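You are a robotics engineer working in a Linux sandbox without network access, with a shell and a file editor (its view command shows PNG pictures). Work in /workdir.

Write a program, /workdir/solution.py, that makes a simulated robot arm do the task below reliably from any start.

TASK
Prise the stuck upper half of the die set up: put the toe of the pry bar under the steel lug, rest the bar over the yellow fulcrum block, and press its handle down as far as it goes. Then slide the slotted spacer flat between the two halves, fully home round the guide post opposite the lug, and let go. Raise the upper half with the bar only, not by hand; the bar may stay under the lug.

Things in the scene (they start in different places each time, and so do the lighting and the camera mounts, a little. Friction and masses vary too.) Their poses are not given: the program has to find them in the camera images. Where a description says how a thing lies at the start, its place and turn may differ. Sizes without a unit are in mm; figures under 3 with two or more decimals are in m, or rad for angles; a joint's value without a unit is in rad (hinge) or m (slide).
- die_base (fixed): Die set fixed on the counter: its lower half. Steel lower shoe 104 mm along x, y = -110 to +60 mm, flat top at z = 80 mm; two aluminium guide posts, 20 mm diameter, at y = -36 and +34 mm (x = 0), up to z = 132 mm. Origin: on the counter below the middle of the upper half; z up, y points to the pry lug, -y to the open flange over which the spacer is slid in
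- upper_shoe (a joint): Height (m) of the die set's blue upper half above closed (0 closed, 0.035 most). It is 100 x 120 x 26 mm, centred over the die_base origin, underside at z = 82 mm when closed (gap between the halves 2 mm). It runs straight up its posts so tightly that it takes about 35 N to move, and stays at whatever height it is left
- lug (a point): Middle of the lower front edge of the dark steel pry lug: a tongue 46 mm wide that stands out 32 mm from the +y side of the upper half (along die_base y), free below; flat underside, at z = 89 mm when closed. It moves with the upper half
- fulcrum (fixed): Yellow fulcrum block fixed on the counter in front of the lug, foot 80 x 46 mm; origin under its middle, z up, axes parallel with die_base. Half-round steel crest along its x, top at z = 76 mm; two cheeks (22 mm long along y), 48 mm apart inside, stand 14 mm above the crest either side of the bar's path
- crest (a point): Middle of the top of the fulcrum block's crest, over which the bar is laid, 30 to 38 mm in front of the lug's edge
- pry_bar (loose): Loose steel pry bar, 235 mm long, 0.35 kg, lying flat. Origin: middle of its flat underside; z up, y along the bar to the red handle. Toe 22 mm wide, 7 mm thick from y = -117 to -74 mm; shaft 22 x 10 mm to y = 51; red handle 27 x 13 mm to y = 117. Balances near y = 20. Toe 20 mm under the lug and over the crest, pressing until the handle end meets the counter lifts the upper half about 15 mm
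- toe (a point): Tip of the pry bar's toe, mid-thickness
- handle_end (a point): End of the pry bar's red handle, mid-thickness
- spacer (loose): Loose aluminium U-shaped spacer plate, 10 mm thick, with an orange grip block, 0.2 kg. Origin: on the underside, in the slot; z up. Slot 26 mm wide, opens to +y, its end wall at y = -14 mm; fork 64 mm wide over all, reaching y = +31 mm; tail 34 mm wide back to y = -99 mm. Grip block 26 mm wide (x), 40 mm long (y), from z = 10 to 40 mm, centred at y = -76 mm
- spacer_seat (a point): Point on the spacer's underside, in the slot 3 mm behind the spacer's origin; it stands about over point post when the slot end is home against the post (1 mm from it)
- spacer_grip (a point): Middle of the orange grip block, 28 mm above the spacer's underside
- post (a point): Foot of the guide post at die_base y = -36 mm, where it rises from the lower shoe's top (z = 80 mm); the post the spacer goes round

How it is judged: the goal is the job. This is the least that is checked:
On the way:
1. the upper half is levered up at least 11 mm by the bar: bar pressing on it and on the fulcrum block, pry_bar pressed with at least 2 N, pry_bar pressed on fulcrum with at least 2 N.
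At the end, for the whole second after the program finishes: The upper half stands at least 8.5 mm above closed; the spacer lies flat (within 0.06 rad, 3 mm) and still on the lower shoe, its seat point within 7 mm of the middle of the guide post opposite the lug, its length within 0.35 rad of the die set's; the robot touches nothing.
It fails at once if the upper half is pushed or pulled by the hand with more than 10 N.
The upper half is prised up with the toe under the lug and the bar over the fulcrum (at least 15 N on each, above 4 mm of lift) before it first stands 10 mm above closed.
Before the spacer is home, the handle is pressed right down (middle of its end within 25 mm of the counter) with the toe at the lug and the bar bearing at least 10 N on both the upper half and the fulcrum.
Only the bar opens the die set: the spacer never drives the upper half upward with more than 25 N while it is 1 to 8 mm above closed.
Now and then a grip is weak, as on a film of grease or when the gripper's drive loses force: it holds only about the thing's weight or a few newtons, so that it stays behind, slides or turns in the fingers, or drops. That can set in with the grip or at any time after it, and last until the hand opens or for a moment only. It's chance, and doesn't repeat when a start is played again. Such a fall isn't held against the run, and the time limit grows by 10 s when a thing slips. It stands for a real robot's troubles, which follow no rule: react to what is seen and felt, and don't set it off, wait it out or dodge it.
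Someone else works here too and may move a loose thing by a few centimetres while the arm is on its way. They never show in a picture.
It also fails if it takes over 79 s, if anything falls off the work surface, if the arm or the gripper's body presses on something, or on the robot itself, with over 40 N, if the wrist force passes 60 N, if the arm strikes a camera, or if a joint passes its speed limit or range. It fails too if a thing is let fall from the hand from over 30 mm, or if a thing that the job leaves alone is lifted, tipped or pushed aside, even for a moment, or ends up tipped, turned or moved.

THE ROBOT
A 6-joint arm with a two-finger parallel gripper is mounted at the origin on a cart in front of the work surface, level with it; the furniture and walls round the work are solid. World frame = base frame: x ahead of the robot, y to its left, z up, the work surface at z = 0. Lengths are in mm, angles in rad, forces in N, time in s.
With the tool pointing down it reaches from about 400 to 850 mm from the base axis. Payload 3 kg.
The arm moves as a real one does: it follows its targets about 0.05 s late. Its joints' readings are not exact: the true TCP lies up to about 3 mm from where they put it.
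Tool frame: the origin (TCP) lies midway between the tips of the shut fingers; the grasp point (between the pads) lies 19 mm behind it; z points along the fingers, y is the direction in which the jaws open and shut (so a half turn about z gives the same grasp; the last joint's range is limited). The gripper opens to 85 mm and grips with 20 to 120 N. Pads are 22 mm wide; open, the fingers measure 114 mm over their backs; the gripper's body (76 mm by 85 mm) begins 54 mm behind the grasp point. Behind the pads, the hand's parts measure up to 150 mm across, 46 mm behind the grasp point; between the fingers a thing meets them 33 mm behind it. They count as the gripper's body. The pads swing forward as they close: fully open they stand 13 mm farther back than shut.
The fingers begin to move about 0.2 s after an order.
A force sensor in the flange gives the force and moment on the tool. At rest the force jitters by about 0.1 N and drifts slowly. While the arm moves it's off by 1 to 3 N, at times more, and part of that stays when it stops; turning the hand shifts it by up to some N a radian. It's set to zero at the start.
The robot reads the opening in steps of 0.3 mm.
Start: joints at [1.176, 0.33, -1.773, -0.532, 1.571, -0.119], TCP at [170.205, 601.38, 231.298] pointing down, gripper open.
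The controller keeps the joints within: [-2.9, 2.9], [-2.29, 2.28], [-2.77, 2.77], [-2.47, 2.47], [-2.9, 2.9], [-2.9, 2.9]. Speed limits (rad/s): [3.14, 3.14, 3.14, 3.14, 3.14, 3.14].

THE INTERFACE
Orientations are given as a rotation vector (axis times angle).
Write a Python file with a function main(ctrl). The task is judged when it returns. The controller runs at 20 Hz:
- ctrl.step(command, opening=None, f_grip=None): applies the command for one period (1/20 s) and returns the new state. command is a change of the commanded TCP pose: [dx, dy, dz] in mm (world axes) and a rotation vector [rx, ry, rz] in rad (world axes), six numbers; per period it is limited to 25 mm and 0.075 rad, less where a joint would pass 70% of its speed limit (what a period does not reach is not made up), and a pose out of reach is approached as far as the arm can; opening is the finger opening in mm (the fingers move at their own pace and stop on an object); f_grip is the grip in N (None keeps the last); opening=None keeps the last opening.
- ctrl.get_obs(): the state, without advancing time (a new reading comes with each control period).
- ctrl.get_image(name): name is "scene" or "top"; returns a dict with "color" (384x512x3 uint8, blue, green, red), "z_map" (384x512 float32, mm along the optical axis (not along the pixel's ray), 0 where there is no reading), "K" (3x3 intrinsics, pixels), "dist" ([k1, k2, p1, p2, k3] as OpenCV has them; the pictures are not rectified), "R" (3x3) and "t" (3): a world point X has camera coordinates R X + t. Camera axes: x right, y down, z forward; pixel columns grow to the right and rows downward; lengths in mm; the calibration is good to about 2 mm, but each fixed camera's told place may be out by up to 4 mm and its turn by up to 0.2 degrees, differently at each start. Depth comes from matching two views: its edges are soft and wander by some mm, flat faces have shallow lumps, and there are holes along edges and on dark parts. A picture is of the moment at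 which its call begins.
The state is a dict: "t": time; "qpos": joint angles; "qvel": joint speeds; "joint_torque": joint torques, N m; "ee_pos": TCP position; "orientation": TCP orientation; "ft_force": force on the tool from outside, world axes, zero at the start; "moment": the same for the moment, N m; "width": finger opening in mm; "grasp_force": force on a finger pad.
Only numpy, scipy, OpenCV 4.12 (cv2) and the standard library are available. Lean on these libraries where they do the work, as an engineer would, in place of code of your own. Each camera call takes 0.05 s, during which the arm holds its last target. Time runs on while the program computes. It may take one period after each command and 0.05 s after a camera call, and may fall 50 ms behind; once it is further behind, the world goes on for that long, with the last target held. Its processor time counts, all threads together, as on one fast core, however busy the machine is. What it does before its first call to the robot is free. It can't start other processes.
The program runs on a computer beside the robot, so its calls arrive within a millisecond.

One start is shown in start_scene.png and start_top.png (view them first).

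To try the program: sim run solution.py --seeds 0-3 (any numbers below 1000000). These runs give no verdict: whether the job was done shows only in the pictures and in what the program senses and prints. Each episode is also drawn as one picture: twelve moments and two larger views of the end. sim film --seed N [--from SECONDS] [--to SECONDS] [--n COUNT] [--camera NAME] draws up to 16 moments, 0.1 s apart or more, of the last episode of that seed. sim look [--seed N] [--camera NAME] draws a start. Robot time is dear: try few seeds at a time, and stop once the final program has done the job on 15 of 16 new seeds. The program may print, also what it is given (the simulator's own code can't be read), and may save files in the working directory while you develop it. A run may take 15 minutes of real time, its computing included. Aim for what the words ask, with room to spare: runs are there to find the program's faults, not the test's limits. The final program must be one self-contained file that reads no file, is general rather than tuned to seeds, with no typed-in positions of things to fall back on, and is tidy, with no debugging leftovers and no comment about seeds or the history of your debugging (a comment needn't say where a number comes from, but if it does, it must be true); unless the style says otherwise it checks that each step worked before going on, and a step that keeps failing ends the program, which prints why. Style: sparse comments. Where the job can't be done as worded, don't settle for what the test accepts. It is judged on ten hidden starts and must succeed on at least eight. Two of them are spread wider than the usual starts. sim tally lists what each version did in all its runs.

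```bash
cd /workdir; ls -la; sim --help; nproc; python3 -V
```

View /workdir/start_scene.png

View /workdir/start_top.png

```text
total 580
drwxr-xr-x  3 agent agent   4096 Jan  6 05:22 .
drwxr-xr-x 23 root  root    4096 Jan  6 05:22 ..
drwxr-xr-x  2 agent agent   4096 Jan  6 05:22 pics
-rw-r--r--  1 agent agent 293348 Jan  1  1970 start_scene.png
-rw-r--r--  1 agent agent 285026 Jan  1  1970 start_top.png
usage: sim [-h] {run,look,film,tally} ...

positional arguments:
  {run,look,film,tally}

options:
  -h, --help            show this help message and exit
4
Python 3.13.15
```

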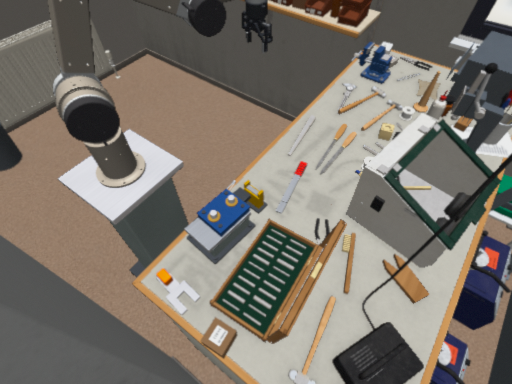

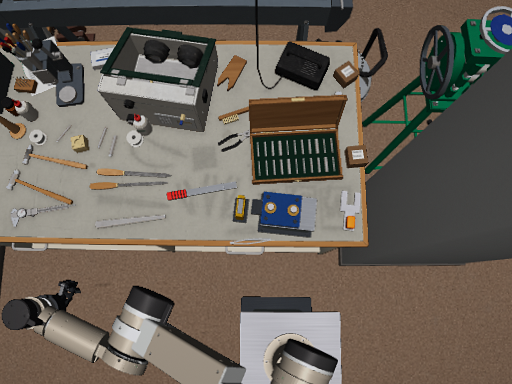

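```bash
cd /workdir; for c in run look film tally; do sim $c --help; done; ls pics; for s in 1 2 3 4 5 6; do sim look --seed $s --camera top; done; python3 -c "import matplotlib; print(1)"; pip list 2>/dev/null
```

```text
usage: sim run [-h] [--seeds SEEDS] [--film] program

positional arguments:
  program

options:
  -h, --help     show this help message and exit
  --seeds SEEDS
  --film
usage: sim look [-h] [--seed SEED] [--camera CAMERA]

options:
  -h, --help       show this help message and exit
  --seed SEED
  --camera CAMERA
usage: sim film [-h] [--seed SEED] [--from START] [--to STOP] [--n N]
                [--camera CAMERA]

options:
  -h, --help       show this help message and exit
  --seed SEED
  --from START
  --to STOP
  --n N
  --camera CAMERA
usage: sim tally [-h] [program]

positional arguments:
  program

options:
  -h, --help  show this help message and exit
picture: /workdir/pics/look_1.png
picture: /workdir/pics/look_2.png
picture: /workdir/pics/look_3.png
picture: /workdir/pics/look_4.png
picture: /workdir/pics/look_5.png
picture: /workdir/pics/look_6.png
Traceback (most recent call last):
  File "<string>", line 1, in <module>
    import matplotlib; print(1)
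    ^^^^^^^^^^^^^^^^^
ModuleNotFoundError: No module named 'matplotlib'
```

```bash
cd /workdir; mkdir -p data; cat > cap.py <<'E'
import numpy as np, pickle, time, os
def main(ctrl):
    o=ctrl.get_obs()
    d={'obs':o,'top':[ctrl.get_image('top') for _ in range(3)],'scene':[ctrl.get_image('scene') for _ in range(3)]}
    n=len(os.listdir('/workdir/data'))
    fn='/workdir/data/c%d.pkl'%time.time_ns()
    pickle.dump(d,open(fn,'wb'))
    print(fn,o)
    for c in('top','scene'):
        i=d[c][0]; print(c,i['K'],i['dist'],i['R'],-np.array(i['R']).T@i['t'])
E
time sim run cap.py --seeds 0-7 | head -150
python3 -c "
import cv2,numpy as np
a=[cv2.imread(f'pics/look_{i}.png') for i in range(1,7)]
print(a[0].shape)
cv2.imwrite('m.png',np.vstack([np.hstack(a[:3]),np.hstack(a[3:])]))"
```

View /workdir/m.png

```text
seed 0: ran (1.6 s)
  peaks (forces smoothed over 0.04 s; joint_speed as a share of its limit): {'wrist_N': 0.02, 'joint_speed': 0.0}
  printed:
    /workdir/data/c1799213013332866418.pkl {'t': 0.0, 'qpos': array([ 1.17598138,  0.33038397, -1.7732774 , -0.53167078,  1.57079993,
           -0.11900492]), 'qvel': array([ 1.33763370e-03, -1.04214653e-03, -3.48408662e-03, -1.57396639e-03,
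           -2.19629474e-03, -3.23739081e-06]), 'joint_torque': array([ 6.55649946e-03, -4.93865651e+01,  2.80471415e+01, -5.64266341e+00,
           -4.10714373e-04,  2.94766103e-03]), 'ee_pos': array([170.12300596, 601.15291288, 230.73100185]), 'orientation': array([ 2.50525114e+00,  1.89461204e+00, -1.62254043e-03]), 'ft_force': array([0., 0., 0.]), 'moment': array([-3.86736481e-05, -5.44150584e-04,  3.29162347e-04]), 'grasp_force': 0.0, 'width': 85.488}
    top [[418.16280644   0.         254.2732643 ]
     [  0.         418.16280644 188.35795252]
     [  0.           0.           1.        ]] [-0.09509308  0.          0.          0.          0.        ] [[-0.00289157 -0.99999509  0.00121018]
     [-0.97743441  0.00257072 -0.21122348]
     [ 0.21121933 -0.00179364 -0.97743705]] [ 257.01387531  147.00232817 1365.35117979]
    scene [[310.61141143   0.         259.20176978]
     [  0.         310.61141143 193.59302279]
     [  0.           0.           1.        ]] [0.0230802 0.        0.        0.        0.       ] [[ 0.8049099   0.59319426 -0.01551206]
     [ 0.47270006 -0.65677456 -0.58753879]
     [-0.35871256  0.46558324 -0.80904731]] [ 837.3177719  -312.75072729  828.51029093]
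seed 1: ran (1.6 s)
  peaks (forces smoothed over 0.04 s; joint_speed as a share of its limit): {'wrist_N': 0.02, 'joint_speed': 0.0}
  printed:
    /workdir/data/c1799213012399043278.pkl {'t': 0.0, 'qpos': array([ 1.1759836 ,  0.330386  , -1.77328049, -0.53167299,  1.57080055,
           -0.11899905]), 'qvel': array([-0.0007426 ,  0.00042427, -0.00304041, -0.00044719,  0.00359233,
            0.00262153]), 'joint_torque': array([ 8.16400546e-03, -4.93962857e+01,  2.80508104e+01, -5.64156254e+00,
            7.78077841e-03,  6.88561107e-03]), 'ee_pos': array([170.12123804, 601.1526184 , 230.72869599]), 'orientation': array([ 2.50525385e+00,  1.89460690e+00, -1.62699162e-03]), 'ft_force': array([0., 0., 0.]), 'moment': array([0.00630701, 0.00420443, 0.00237655]), 'grasp_force': 0.0, 'width': 85.488}
    top [[418.16280644   0.         254.2732643 ]
     [  0.         418.16280644 188.35795252]
     [  0.           0.           1.        ]] [-0.09509308  0.          0.          0.          0.        ] [[-0.01905973 -0.99980825  0.0044932 ]
     [-0.98216409  0.01788221 -0.18717353]
     [ 0.1870573  -0.00798054 -0.98231659]] [ 259.26365839  135.55676497 1362.45541677]
    scene [[310.61141143   0.         259.20176978]
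     [  0.         310.61141143 193.59302279]
     [  0.           0.           1.        ]] [0.0230802 0.        0.        0.        0.       ] [[ 0.81856233  0.5744165   0.00118262]
     [ 0.47082499 -0.66975878 -0.57423602]
     [-0.32905857  0.47060478 -0.81868895]] [ 852.62364462 -294.95008417  833.0948563 ]
seed 2: ran (1.6 s)
  peaks (forces smoothed over 0.04 s; joint_speed as a share of its limit): {'wrist_N': 0.02, 'joint_speed': 0.0}
  printed:
    /workdir/data/c1799213011940233530.pkl {'t': 0.0, 'qpos': array([ 1.17598659,  0.33038608, -1.77327907, -0.53167099,  1.57079814,
           -0.11899727]), 'qvel': array([-0.00111773, -0.00145389,  0.00144133,  0.00076337,  0.00213473,
           -0.00221517]), 'joint_torque': array([ 6.58312948e-03, -4.94028200e+01,  2.80468519e+01, -5.64281118e+00,
            2.61917075e-04, -5.35722516e-03]), 'ee_pos': array([170.11998454, 601.15300284, 230.72890271]), 'orientation': array([ 2.50525078e+00,  1.89460695e+00, -1.62595878e-03]), 'ft_force': array([0., 0., 0.]), 'moment': array([-9.68198312e-05,  9.16271441e-04,  6.90954294e-04]), 'grasp_force': 0.0, 'width': 85.488}
    top [[418.16280644   0.         254.2732643 ]
     [  0.         418.16280644 188.35795252]
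     [  0.           0.           1.        ]] [-0.09509308  0.          0.          0.          0.        ] [[-0.02418971 -0.99968025 -0.00736623]
     [-0.97842719  0.02518638 -0.20505091]
     [ 0.20517087  0.0022472  -0.97872359]] [ 243.78229654  128.98866085 1389.08988926]
    scene [[310.61141143   0.         259.20176978]
     [  0.         310.61141143 193.59302279]
     [  0.           0.           1.        ]] [0.0230802 0.        0.        0.        0.       ] [[ 0.79864504  0.60176311  0.00687538]
     [ 0.49713304 -0.653258   -0.57106281]
     [-0.33915313  0.45949445 -0.82087758]] [ 833.2937095  -314.66215547  839.08539088]
seed 3: ran (1.6 s)
  peaks (forces smoothed over 0.04 s; joint_speed as a share of its limit): {'wrist_N': 0.02, 'joint_speed': 0.0}
  printed:
    /workdir/data/c1799213012046583042.pkl {'t': 0.0, 'qpos': array([ 1.17598444,  0.33038568, -1.77328128, -0.53167124,  1.57080354,
           -0.11900022]), 'qvel': array([-0.00161313,  0.001397  , -0.00014241,  0.00136218, -0.00028229,
           -0.00150874]), 'joint_torque': array([ 3.78810491e-04, -4.94137982e+01,  2.80451818e+01, -5.63449468e+00,
            3.75996733e-03, -1.08053614e-03]), 'ee_pos': array([170.11984608, 601.15238552, 230.72809422]), 'orientation': array([ 2.50525312e+00,  1.89461029e+00, -1.63236190e-03]), 'ft_force': array([0., 0., 0.]), 'moment': array([-0.00496516,  0.00077768,  0.00378507]), 'grasp_force': 0.0, 'width': 85.488}
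    top [[418.16280644   0.         254.2732643 ]
     [  0.         418.16280644 188.35795252]
     [  0.           0.           1.        ]] [-0.09509308  0.          0.          0.          0.        ] [[-0.0123468  -0.99990338 -0.00638643]
     [-0.98093436  0.01335089 -0.19388019]
     [ 0.19394672  0.00387087 -0.98100443]] [ 259.26532636  128.43803036 1384.42871183]
    scene [[310.61141143   0.         259.20176978]
     [  0.         310.61141143 193.59302279]
     [  0.           0.           1.        ]] [0.0230802 0.        0.        0.        0.       ] [[ 0.79626223  0.60479335  0.01383715]
     [ 0.4960818  -0.63970187 -0.58709826]
     [-0.34622148  0.47434853 -0.80939741]] [ 842.19592324 -303.43770849  843.20461451]
seed 4: ran (1.6 s)
  peaks (forces smoothed over 0.04 s; joint_speed as a share of its limit): {'wrist_N': 0.02, 'joint_speed': 0.0}
  printed:
    /workdir/data/c1799213018530630968.pkl {'t': 0.0, 'qpos': array([ 1.17598413,  0.33038609, -1.77327969, -0.53166946,  1.57080102,
           -0.11900037]), 'qvel': array([-0.00049541,  0.00060632, -0.00132725, -0.00166474, -0.00107644,
            0.00071233]), 'joint_torque': array([ 5.29035330e-03, -4.94085716e+01,  2.80451486e+01, -5.63987152e+00,
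           -6.36749870e-03, -4.07397406e-03]), 'ee_pos': array([170.120636  , 601.15228997, 230.72822287]), 'orientation': array([ 2.50525129e+00,  1.89460859e+00, -1.63118472e-03]), 'ft_force': array([0., 0., 0.]), 'moment': array([ 0.00088078, -0.00164735,  0.00770881]), 'grasp_force': 0.0, 'width': 85.488}
    top [[418.16280644   0.         254.2732643 ]
     [  0.         418.16280644 188.35795252]
     [  0.           0.           1.        ]] [-0.09509308  0.          0.          0.          0.        ] [[-0.07010783 -0.99751458 -0.00703937]
     [-0.97432021  0.06998795 -0.21401361]
     [ 0.21397436 -0.00814543 -0.97680532]] [ 260.73785747  135.04502442 1359.85606385]
    scene [[310.61141143   0.         259.20176978]
     [  0.         310.61141143 193.59302279]
     [  0.           0.           1.        ]] [0.0230802 0.        0.        0.        0.       ] [[ 0.79406586  0.60783067  0.00112958]
     [ 0.50621295 -0.66028217 -0.55477555]
     [-0.33646375  0.44110014 -0.83199929]] [ 848.37342216 -291.36921297  852.70792548]
seed 5: ran (1.6 s)
  peaks (forces smoothed over 0.04 s; joint_speed as a share of its limit): {'wrist_N': 0.02, 'joint_speed': 0.0}
  printed:
    /workdir/data/c1799213018621042465.pkl {'t': 0.0, 'qpos': array([ 1.1759846 ,  0.33038374, -1.77328027, -0.53167463,  1.57080144,
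           -0.11900316]), 'qvel': array([ 6.50778606e-04,  3.06875465e-03, -1.93818523e-03, -3.00689421e-03,
            1.23910393e-03, -5.05349248e-05]), 'joint_torque': array([ 6.02359219e-03, -4.94221578e+01,  2.80377238e+01, -5.63645487e+00,
           -8.35707290e-03,  3.43366039e-03]), 'ee_pos': array([170.12066564, 601.15338197, 230.73058867]), 'orientation': array([ 2.50525128e+00,  1.89461501e+00, -1.62211123e-03]), 'ft_force': array([0., 0., 0.]), 'moment': array([-0.00741889, -0.0026093 , -0.00063293]), 'grasp_force': 0.0, 'width': 85.488}
    top [[418.16280644   0.         254.2732643 ]
     [  0.         418.16280644 188.35795252]
     [  0.           0.           1.        ]] [-0.09509308  0.          0.          0.          0.        ] [[-0.03546737 -0.99936398 -0.0037002 ]
     [-0.97505329  0.03541592 -0.21912736]
     [ 0.21911904 -0.00416398 -0.97568925]] [ 233.49773835  134.9730379  1390.66774127]
    scene [[310.61141143   0.         259.20176978]
     [  0.         310.61141143 193.59302279]
     [  0.           0.           1.        ]] [0.0230802 0.        0.        0.        0.       ] [[ 0.82622828  0.56324627 -0.01002356]
     [ 0.45446085 -0.67695377 -0.57896367]
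     [-0.33288462  0.47380084 -0.81529172]] [ 841.37430771 -285.98299454  831.82907977]
seed 6: ran (1.6 s)
  peaks (forces smoothed over 0.04 s; joint_speed as a share of its limit): {'wrist_N': 0.02, 'joint_speed': 0.0}
  printed:
    /workdir/data/c1799213019093045050.pkl {'t': 0.0, 'qpos': array([ 1.17598118,  0.33038338, -1.77328035, -0.53167219,  1.5707974 ,
           -0.11899765]), 'qvel': array([-0.00179285,  0.00248755, -0.00025   , -0.00190226, -0.00065174,
            0.00093675]), 'joint_torque': array([ 2.98527549e-03, -4.94093540e+01,  2.80463614e+01, -5.63292474e+00,
            7.35629970e-03,  3.29724654e-03]), 'ee_pos': array([170.12334862, 601.15192444, 230.73021088]), 'orientation': array([ 2.50525609e+00,  1.89460108e+00, -1.62182448e-03]), 'ft_force': array([0., 0., 0.]), 'moment': array([ 0.00091762, -0.00496484,  0.00342344]), 'grasp_force': 0.0, 'width': 85.488}
    top [[418.16280644   0.         254.2732643 ]
     [  0.         418.16280644 188.35795252]
     [  0.           0.           1.        ]] [-0.09509308  0.          0.          0.          0.        ] [[ 0.05823624 -0.99828525  0.00592409]
     [-0.97777531 -0.05823496 -0.20140541]
     [ 0.20140504  0.00593666 -0.97949005]] [ 242.27140848  116.54568962 1386.45174125]
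    scene [[310.61141143   0.         259.20176978]
     [  0.         310.61141143 193.59302279]
     [  0.           0.           1.        ]] [0.0230802 0.        0.        0.        0.       ] [[ 0.80535912  0.5927069  -0.00975823]
     [ 0.48197442 -0.66430392 -0.57131511]
     [-0.34510484  0.45541062 -0.82067278]] [ 854.43934778 -285.91452789  854.83937166]
seed 7: ran (1.6 s)
  peaks (forces smoothed over 0.04 s; joint_speed as a share of its limit): {'wrist_N': 0.02, 'joint_speed': 0.0}
  printed:
    /workdir/data/c1799213020282561029.pkl {'t': 0.0, 'qpos': array([ 1.175982  ,  0.33038617, -1.77328082, -0.53167548,  1.57080103,
           -0.11900244]), 'qvel': array([-1.36619209e-03,  7.62050282e-06, -3.12671980e-04, -5.10767267e-05,
            2.80633651e-03, -1.74208274e-03]), 'joint_torque': array([ 5.09787018e-03, -4.94009963e+01,  2.80403530e+01, -5.62585527e+00,
           -5.41811339e-03, -1.03264730e-02]), 'ee_pos': array([170.12226756, 601.15278398, 230.72900163]), 'orientation': array([ 2.50525330e+00,  1.89460999e+00, -1.62467949e-03]), 'ft_force': array([0., 0., 0.]), 'moment': array([ 0.00585069, -0.0020393 , -0.00540196]), 'grasp_force': 0.0, 'width': 85.488}
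    top [[418.16280644   0.         254.2732643 ]
     [  0.         418.16280644 188.35795252]
     [  0.           0.           1.        ]] [-0.09509308  0.          0.          0.          0.        ] [[-0.01515469 -0.99953552  0.02644016]
     [-0.98132951  0.00979755 -0.19208436]
     [ 0.19173609 -0.02885749 -0.98102218]] [ 260.48922343  146.84181809 1357.53555904]
    scene [[310.61141143   0.         259.20176978]
     [  0.         310.61141143 193.59302279]
     [  0.           0.           1.        ]] [0.0230802 0.        0.        0.        0.       ] [[ 0.83093672  0.55631472 -0.00762189]
     [ 0.4508043  -0.68124398 -0.57678603]
     [-0.32606693  0.47583671 -0.81685971]] [ 824.65644356 -307.78566983  828.0689506 ]
8 run
(384, 512, 3)

real	0m14.465s
user	0m0.045s
sys	0m0.005s
```

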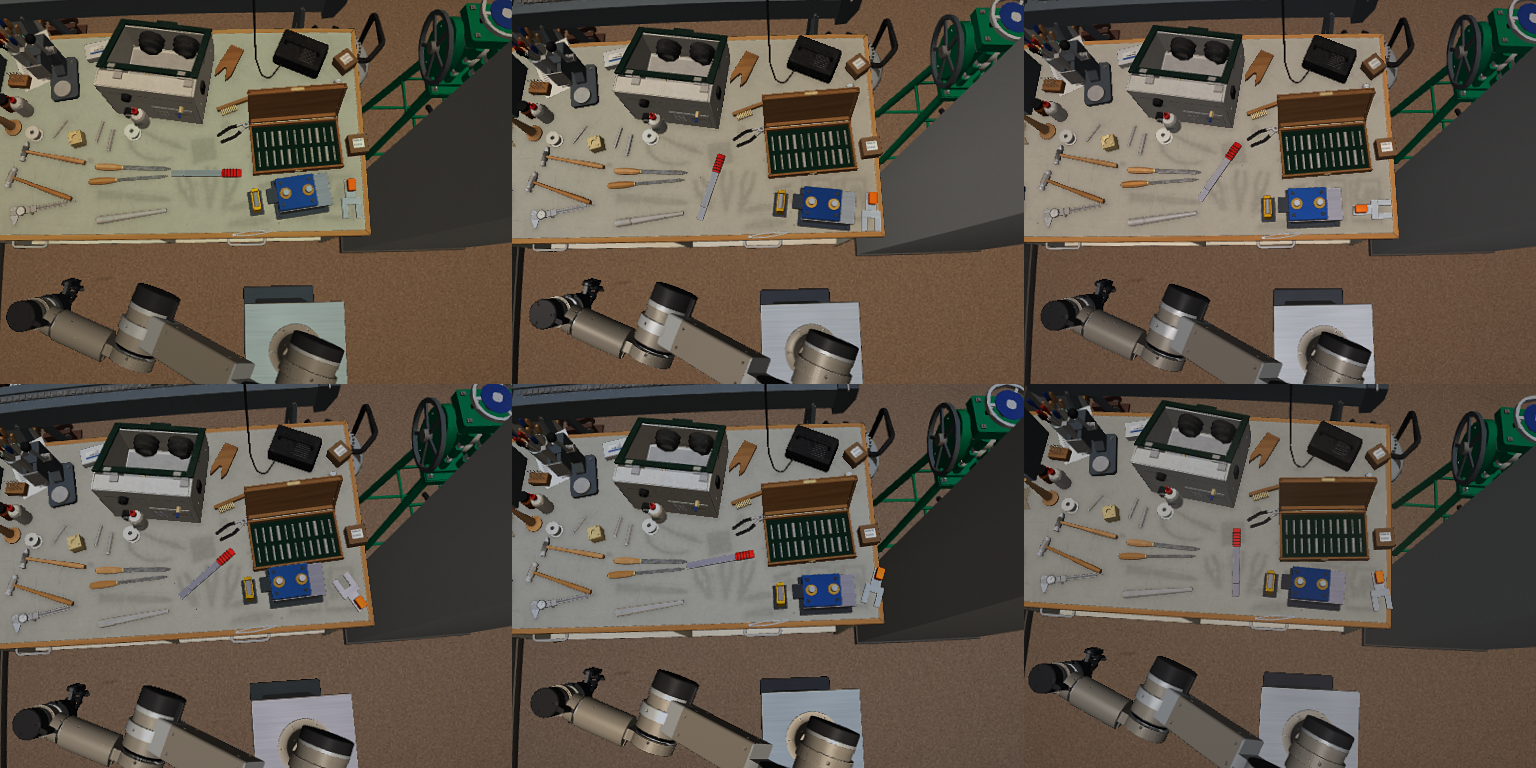

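```bash
cd /workdir/data; mv c*332866418.pkl s0.pkl; mv c*399043278.pkl s1.pkl; mv c*940233530.pkl s2.pkl; mv c*046583042.pkl s3.pkl; mv c*530630968.pkl s4.pkl; mv c*621042465.pkl s5.pkl; mv c*093045050.pkl s6.pkl; mv c*282561029.pkl s7.pkl; cd ..
cat > v.py <<'E'
import pickle,numpy as np,cv2,sys
def cloud(i):
    u,v=np.meshgrid(np.arange(512.),np.arange(384.))
    n=cv2.undistortPoints(np.stack([u,v],-1).reshape(-1,1,2),np.array(i['K']),np.array(i['dist'])).reshape(384,512,2)
    c=np.dstack([n,np.ones((384,512))])*i['z_map'][...,None]
    return (c-i['t'])@np.array(i['R'])
if __name__=='__main__':
  d=pickle.load(open(f'data/s{sys.argv[1]}.pkl','rb'))
  rows=[]
  for c,(x0,x1,y0,y1) in (('top',(150,380,140,255)),('scene',(130,360,150,330))):
    i=d[c][0];P=cloud(i)
    h=cv2.applyColorMap(np.clip((P[...,2]+10)*255/150,0,255).astype('u1'),cv2.COLORMAP_TURBO);h[i['z_map']==0]=0
    rows.append(np.hstack([cv2.resize(a[y0:y1,x0:x1],None,fx=4,fy=4,interpolation=cv2.INTER_NEAREST) for a in (i['color'],h)]))
    print(c,np.std(i['color'].astype(float)-d[c][1]['color']), np.median(abs(i['z_map']-d[c][1]['z_map'])[y0:y1,x0:x1]))
  cv2.imwrite('m.png',np.vstack(rows))
E
python3 v.py 0
```

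View /workdir/m.png

```text
top 0.7326308393123285 3.21167
scene 0.997048983344222 2.0569458
```

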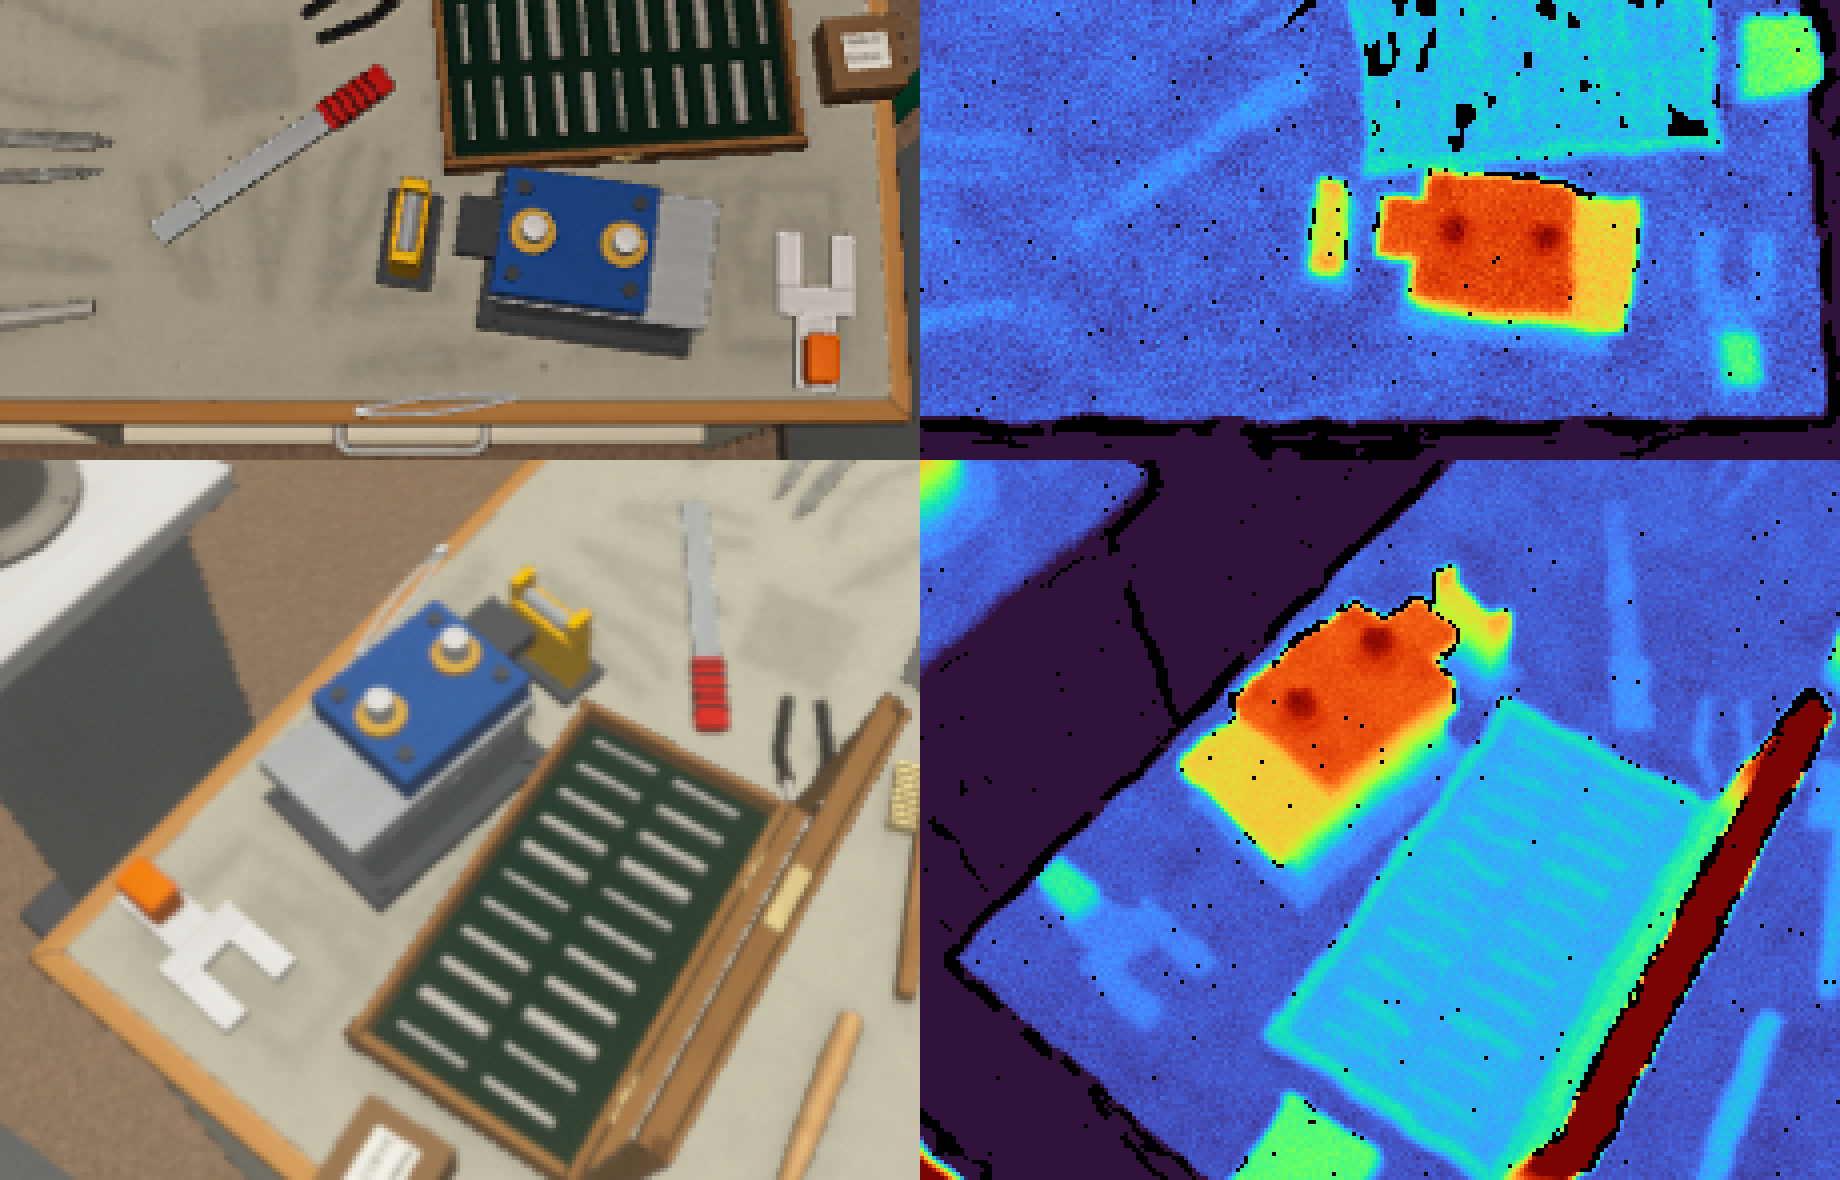

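```bash
cd /workdir; cat > v2.py <<'E'
import pickle,numpy as np,cv2
from v import cloud
for s in range(8):
  d=pickle.load(open(f'data/s{s}.pkl','rb'))
  for c in('top','scene'):
    P=np.mean([cloud(i) for i in d[c]],0); ok=np.all([i['z_map']>0 for i in d[c]],0)
    m=ok&(P[...,0]>410)&(P[...,0]<750)&(P[...,1]>-220)&(P[...,1]<450)&(abs(P[...,2])<10)
    Q=P[m];w=np.ones(len(Q),bool)
    for k in range(5):
        A=np.c_[Q[:,:2]-[500,100],np.ones(len(Q))];co=np.linalg.lstsq(A[w],Q[w,2],rcond=None)[0];r=Q[:,2]-A@co;w=abs(r)<2*r[w].std()+.5
    hsv=cv2.cvtColor(d[c][0]['color'],cv2.COLOR_BGR2HSV)
    b=ok&(abs(hsv[...,0].astype(int)-108)<10)&(hsv[...,1]>120)&(abs(P[...,1])<300)&(abs(P[...,0]-500)<200)&(P[...,2]>90)
    print(s,c,co.round(4),r[w].std().round(2),np.median(P[b],0).round(1),(np.median(P[b,2])-co[2]).round(1))
d=pickle.load(open(f'data/s0.pkl','rb'))
H=np.zeros((500,600))-100
for c in('top','scene'):
  for i in d[c]:
    P=cloud(i)[i['z_map']>0]
    r=(450-P[:,0]/3).astype(int);q=(350-P[:,1]/3).astype(int);k=(r>=0)&(r<500)&(q>=0)&(q<600)
    np.maximum.at(H,(r[k],q[k]),P[k,2])
im=cv2.applyColorMap(np.clip((H+30)*255/400,0,255).astype('u1'),cv2.COLORMAP_TURBO)
im=cv2.resize(im,None,fx=2,fy=2,interpolation=0)
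for x in range(0,1400,200): cv2.line(im,(0,int(900-x/1.5)),(1200,int(900-x/1.5)),(255,255,255));cv2.putText(im,str(x),(0,int(900-x/1.5)),0,.5,(255,255,255))
for y in range(-600,1000,200): cv2.line(im,(int(700-y/1.5),0),(int(700-y/1.5),1000),(255,255,255));cv2.putText(im,str(y),(int(700-y/1.5),20),0,.5,(255,255,255))
cv2.imwrite('m.png',im)
T=[]
for s in (0,1,3,5):
  d=pickle.load(open(f'data/s{s}.pkl','rb'))
  T.append(np.vstack([cv2.resize(d[c][0]['color'][y:y+100,x:x+130],None,fx=4,fy=4,interpolation=cv2.INTER_CUBIC) for c,x,y in(('top',235,155),('scene',150,175),('scene',130,240))]))
cv2.imwrite('m2.png',np.hstack(T))
E
python3 v2.py
```

View /workdir/m.png

View /workdir/m2.png

```text
0 top [1.5000e-03 3.0000e-04 6.6138e+00] 1.74 [486.9  24.3 115.1] 108.5
0 scene [-4.5000e-03  3.3000e-03  5.5142e+00] 1.2 [504.5  21.6 112.1] 106.6
1 top [-2.000e-04 -7.000e-04  8.753e-01] 2.0 [478.1  -2.6 107.9] 107.0
1 scene [-3.0000e-04  2.8000e-03  1.7534e+00] 1.24 [509.2 -13.4 108.3] 106.6
2 top [2.0000e-03 2.8000e-03 5.0184e+00] 2.02 [454.3 -37.7 112.9] 107.9
2 scene [ 1.0000e-03  2.5000e-03 -1.5728e+00] 1.17 [476.6 -41.3 105.5] 107.1
3 top [-6.0000e-04 -4.2000e-03  2.7117e+00] 2.04 [454.8  45.7 109.6] 106.9
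3 scene [-0.0004 -0.0025 -0.3159] 1.25 [484.5  39.8 106.7] 107.0
4 top [ 2.0000e-03 -9.0000e-04 -4.9036e+00] 2.01 [494.   19.  102.3] 107.2
4 scene [-3.5000e-03 -1.8000e-03  3.7773e+00] 1.19 [519.8  10.  111. ] 107.2
5 top [-6.0000e-04 -1.0000e-04  2.8271e+00] 2.1 [451.6 -40.6 108.8] 106.0
5 scene [-1.7000e-03 -1.2000e-03  1.6707e+00] 1.17 [480.4 -47.9 109.8] 108.1
6 top [ 2.500e-03 -3.500e-03  3.414e+00] 2.09 [467.6  22.9 110.1] 106.7
6 scene [1.4000e-03 1.3000e-03 3.7025e+00] 1.25 [497.2  19.  110.7] 107.0
7 top [ 6.000e-03 -1.000e-04 -9.738e-01] 2.0 [455.  -31.4 106.8] 107.8
7 scene [-3.000e-04  4.000e-04  6.098e-01] 1.18 [481.5 -36.5 107.9] 107.3
```

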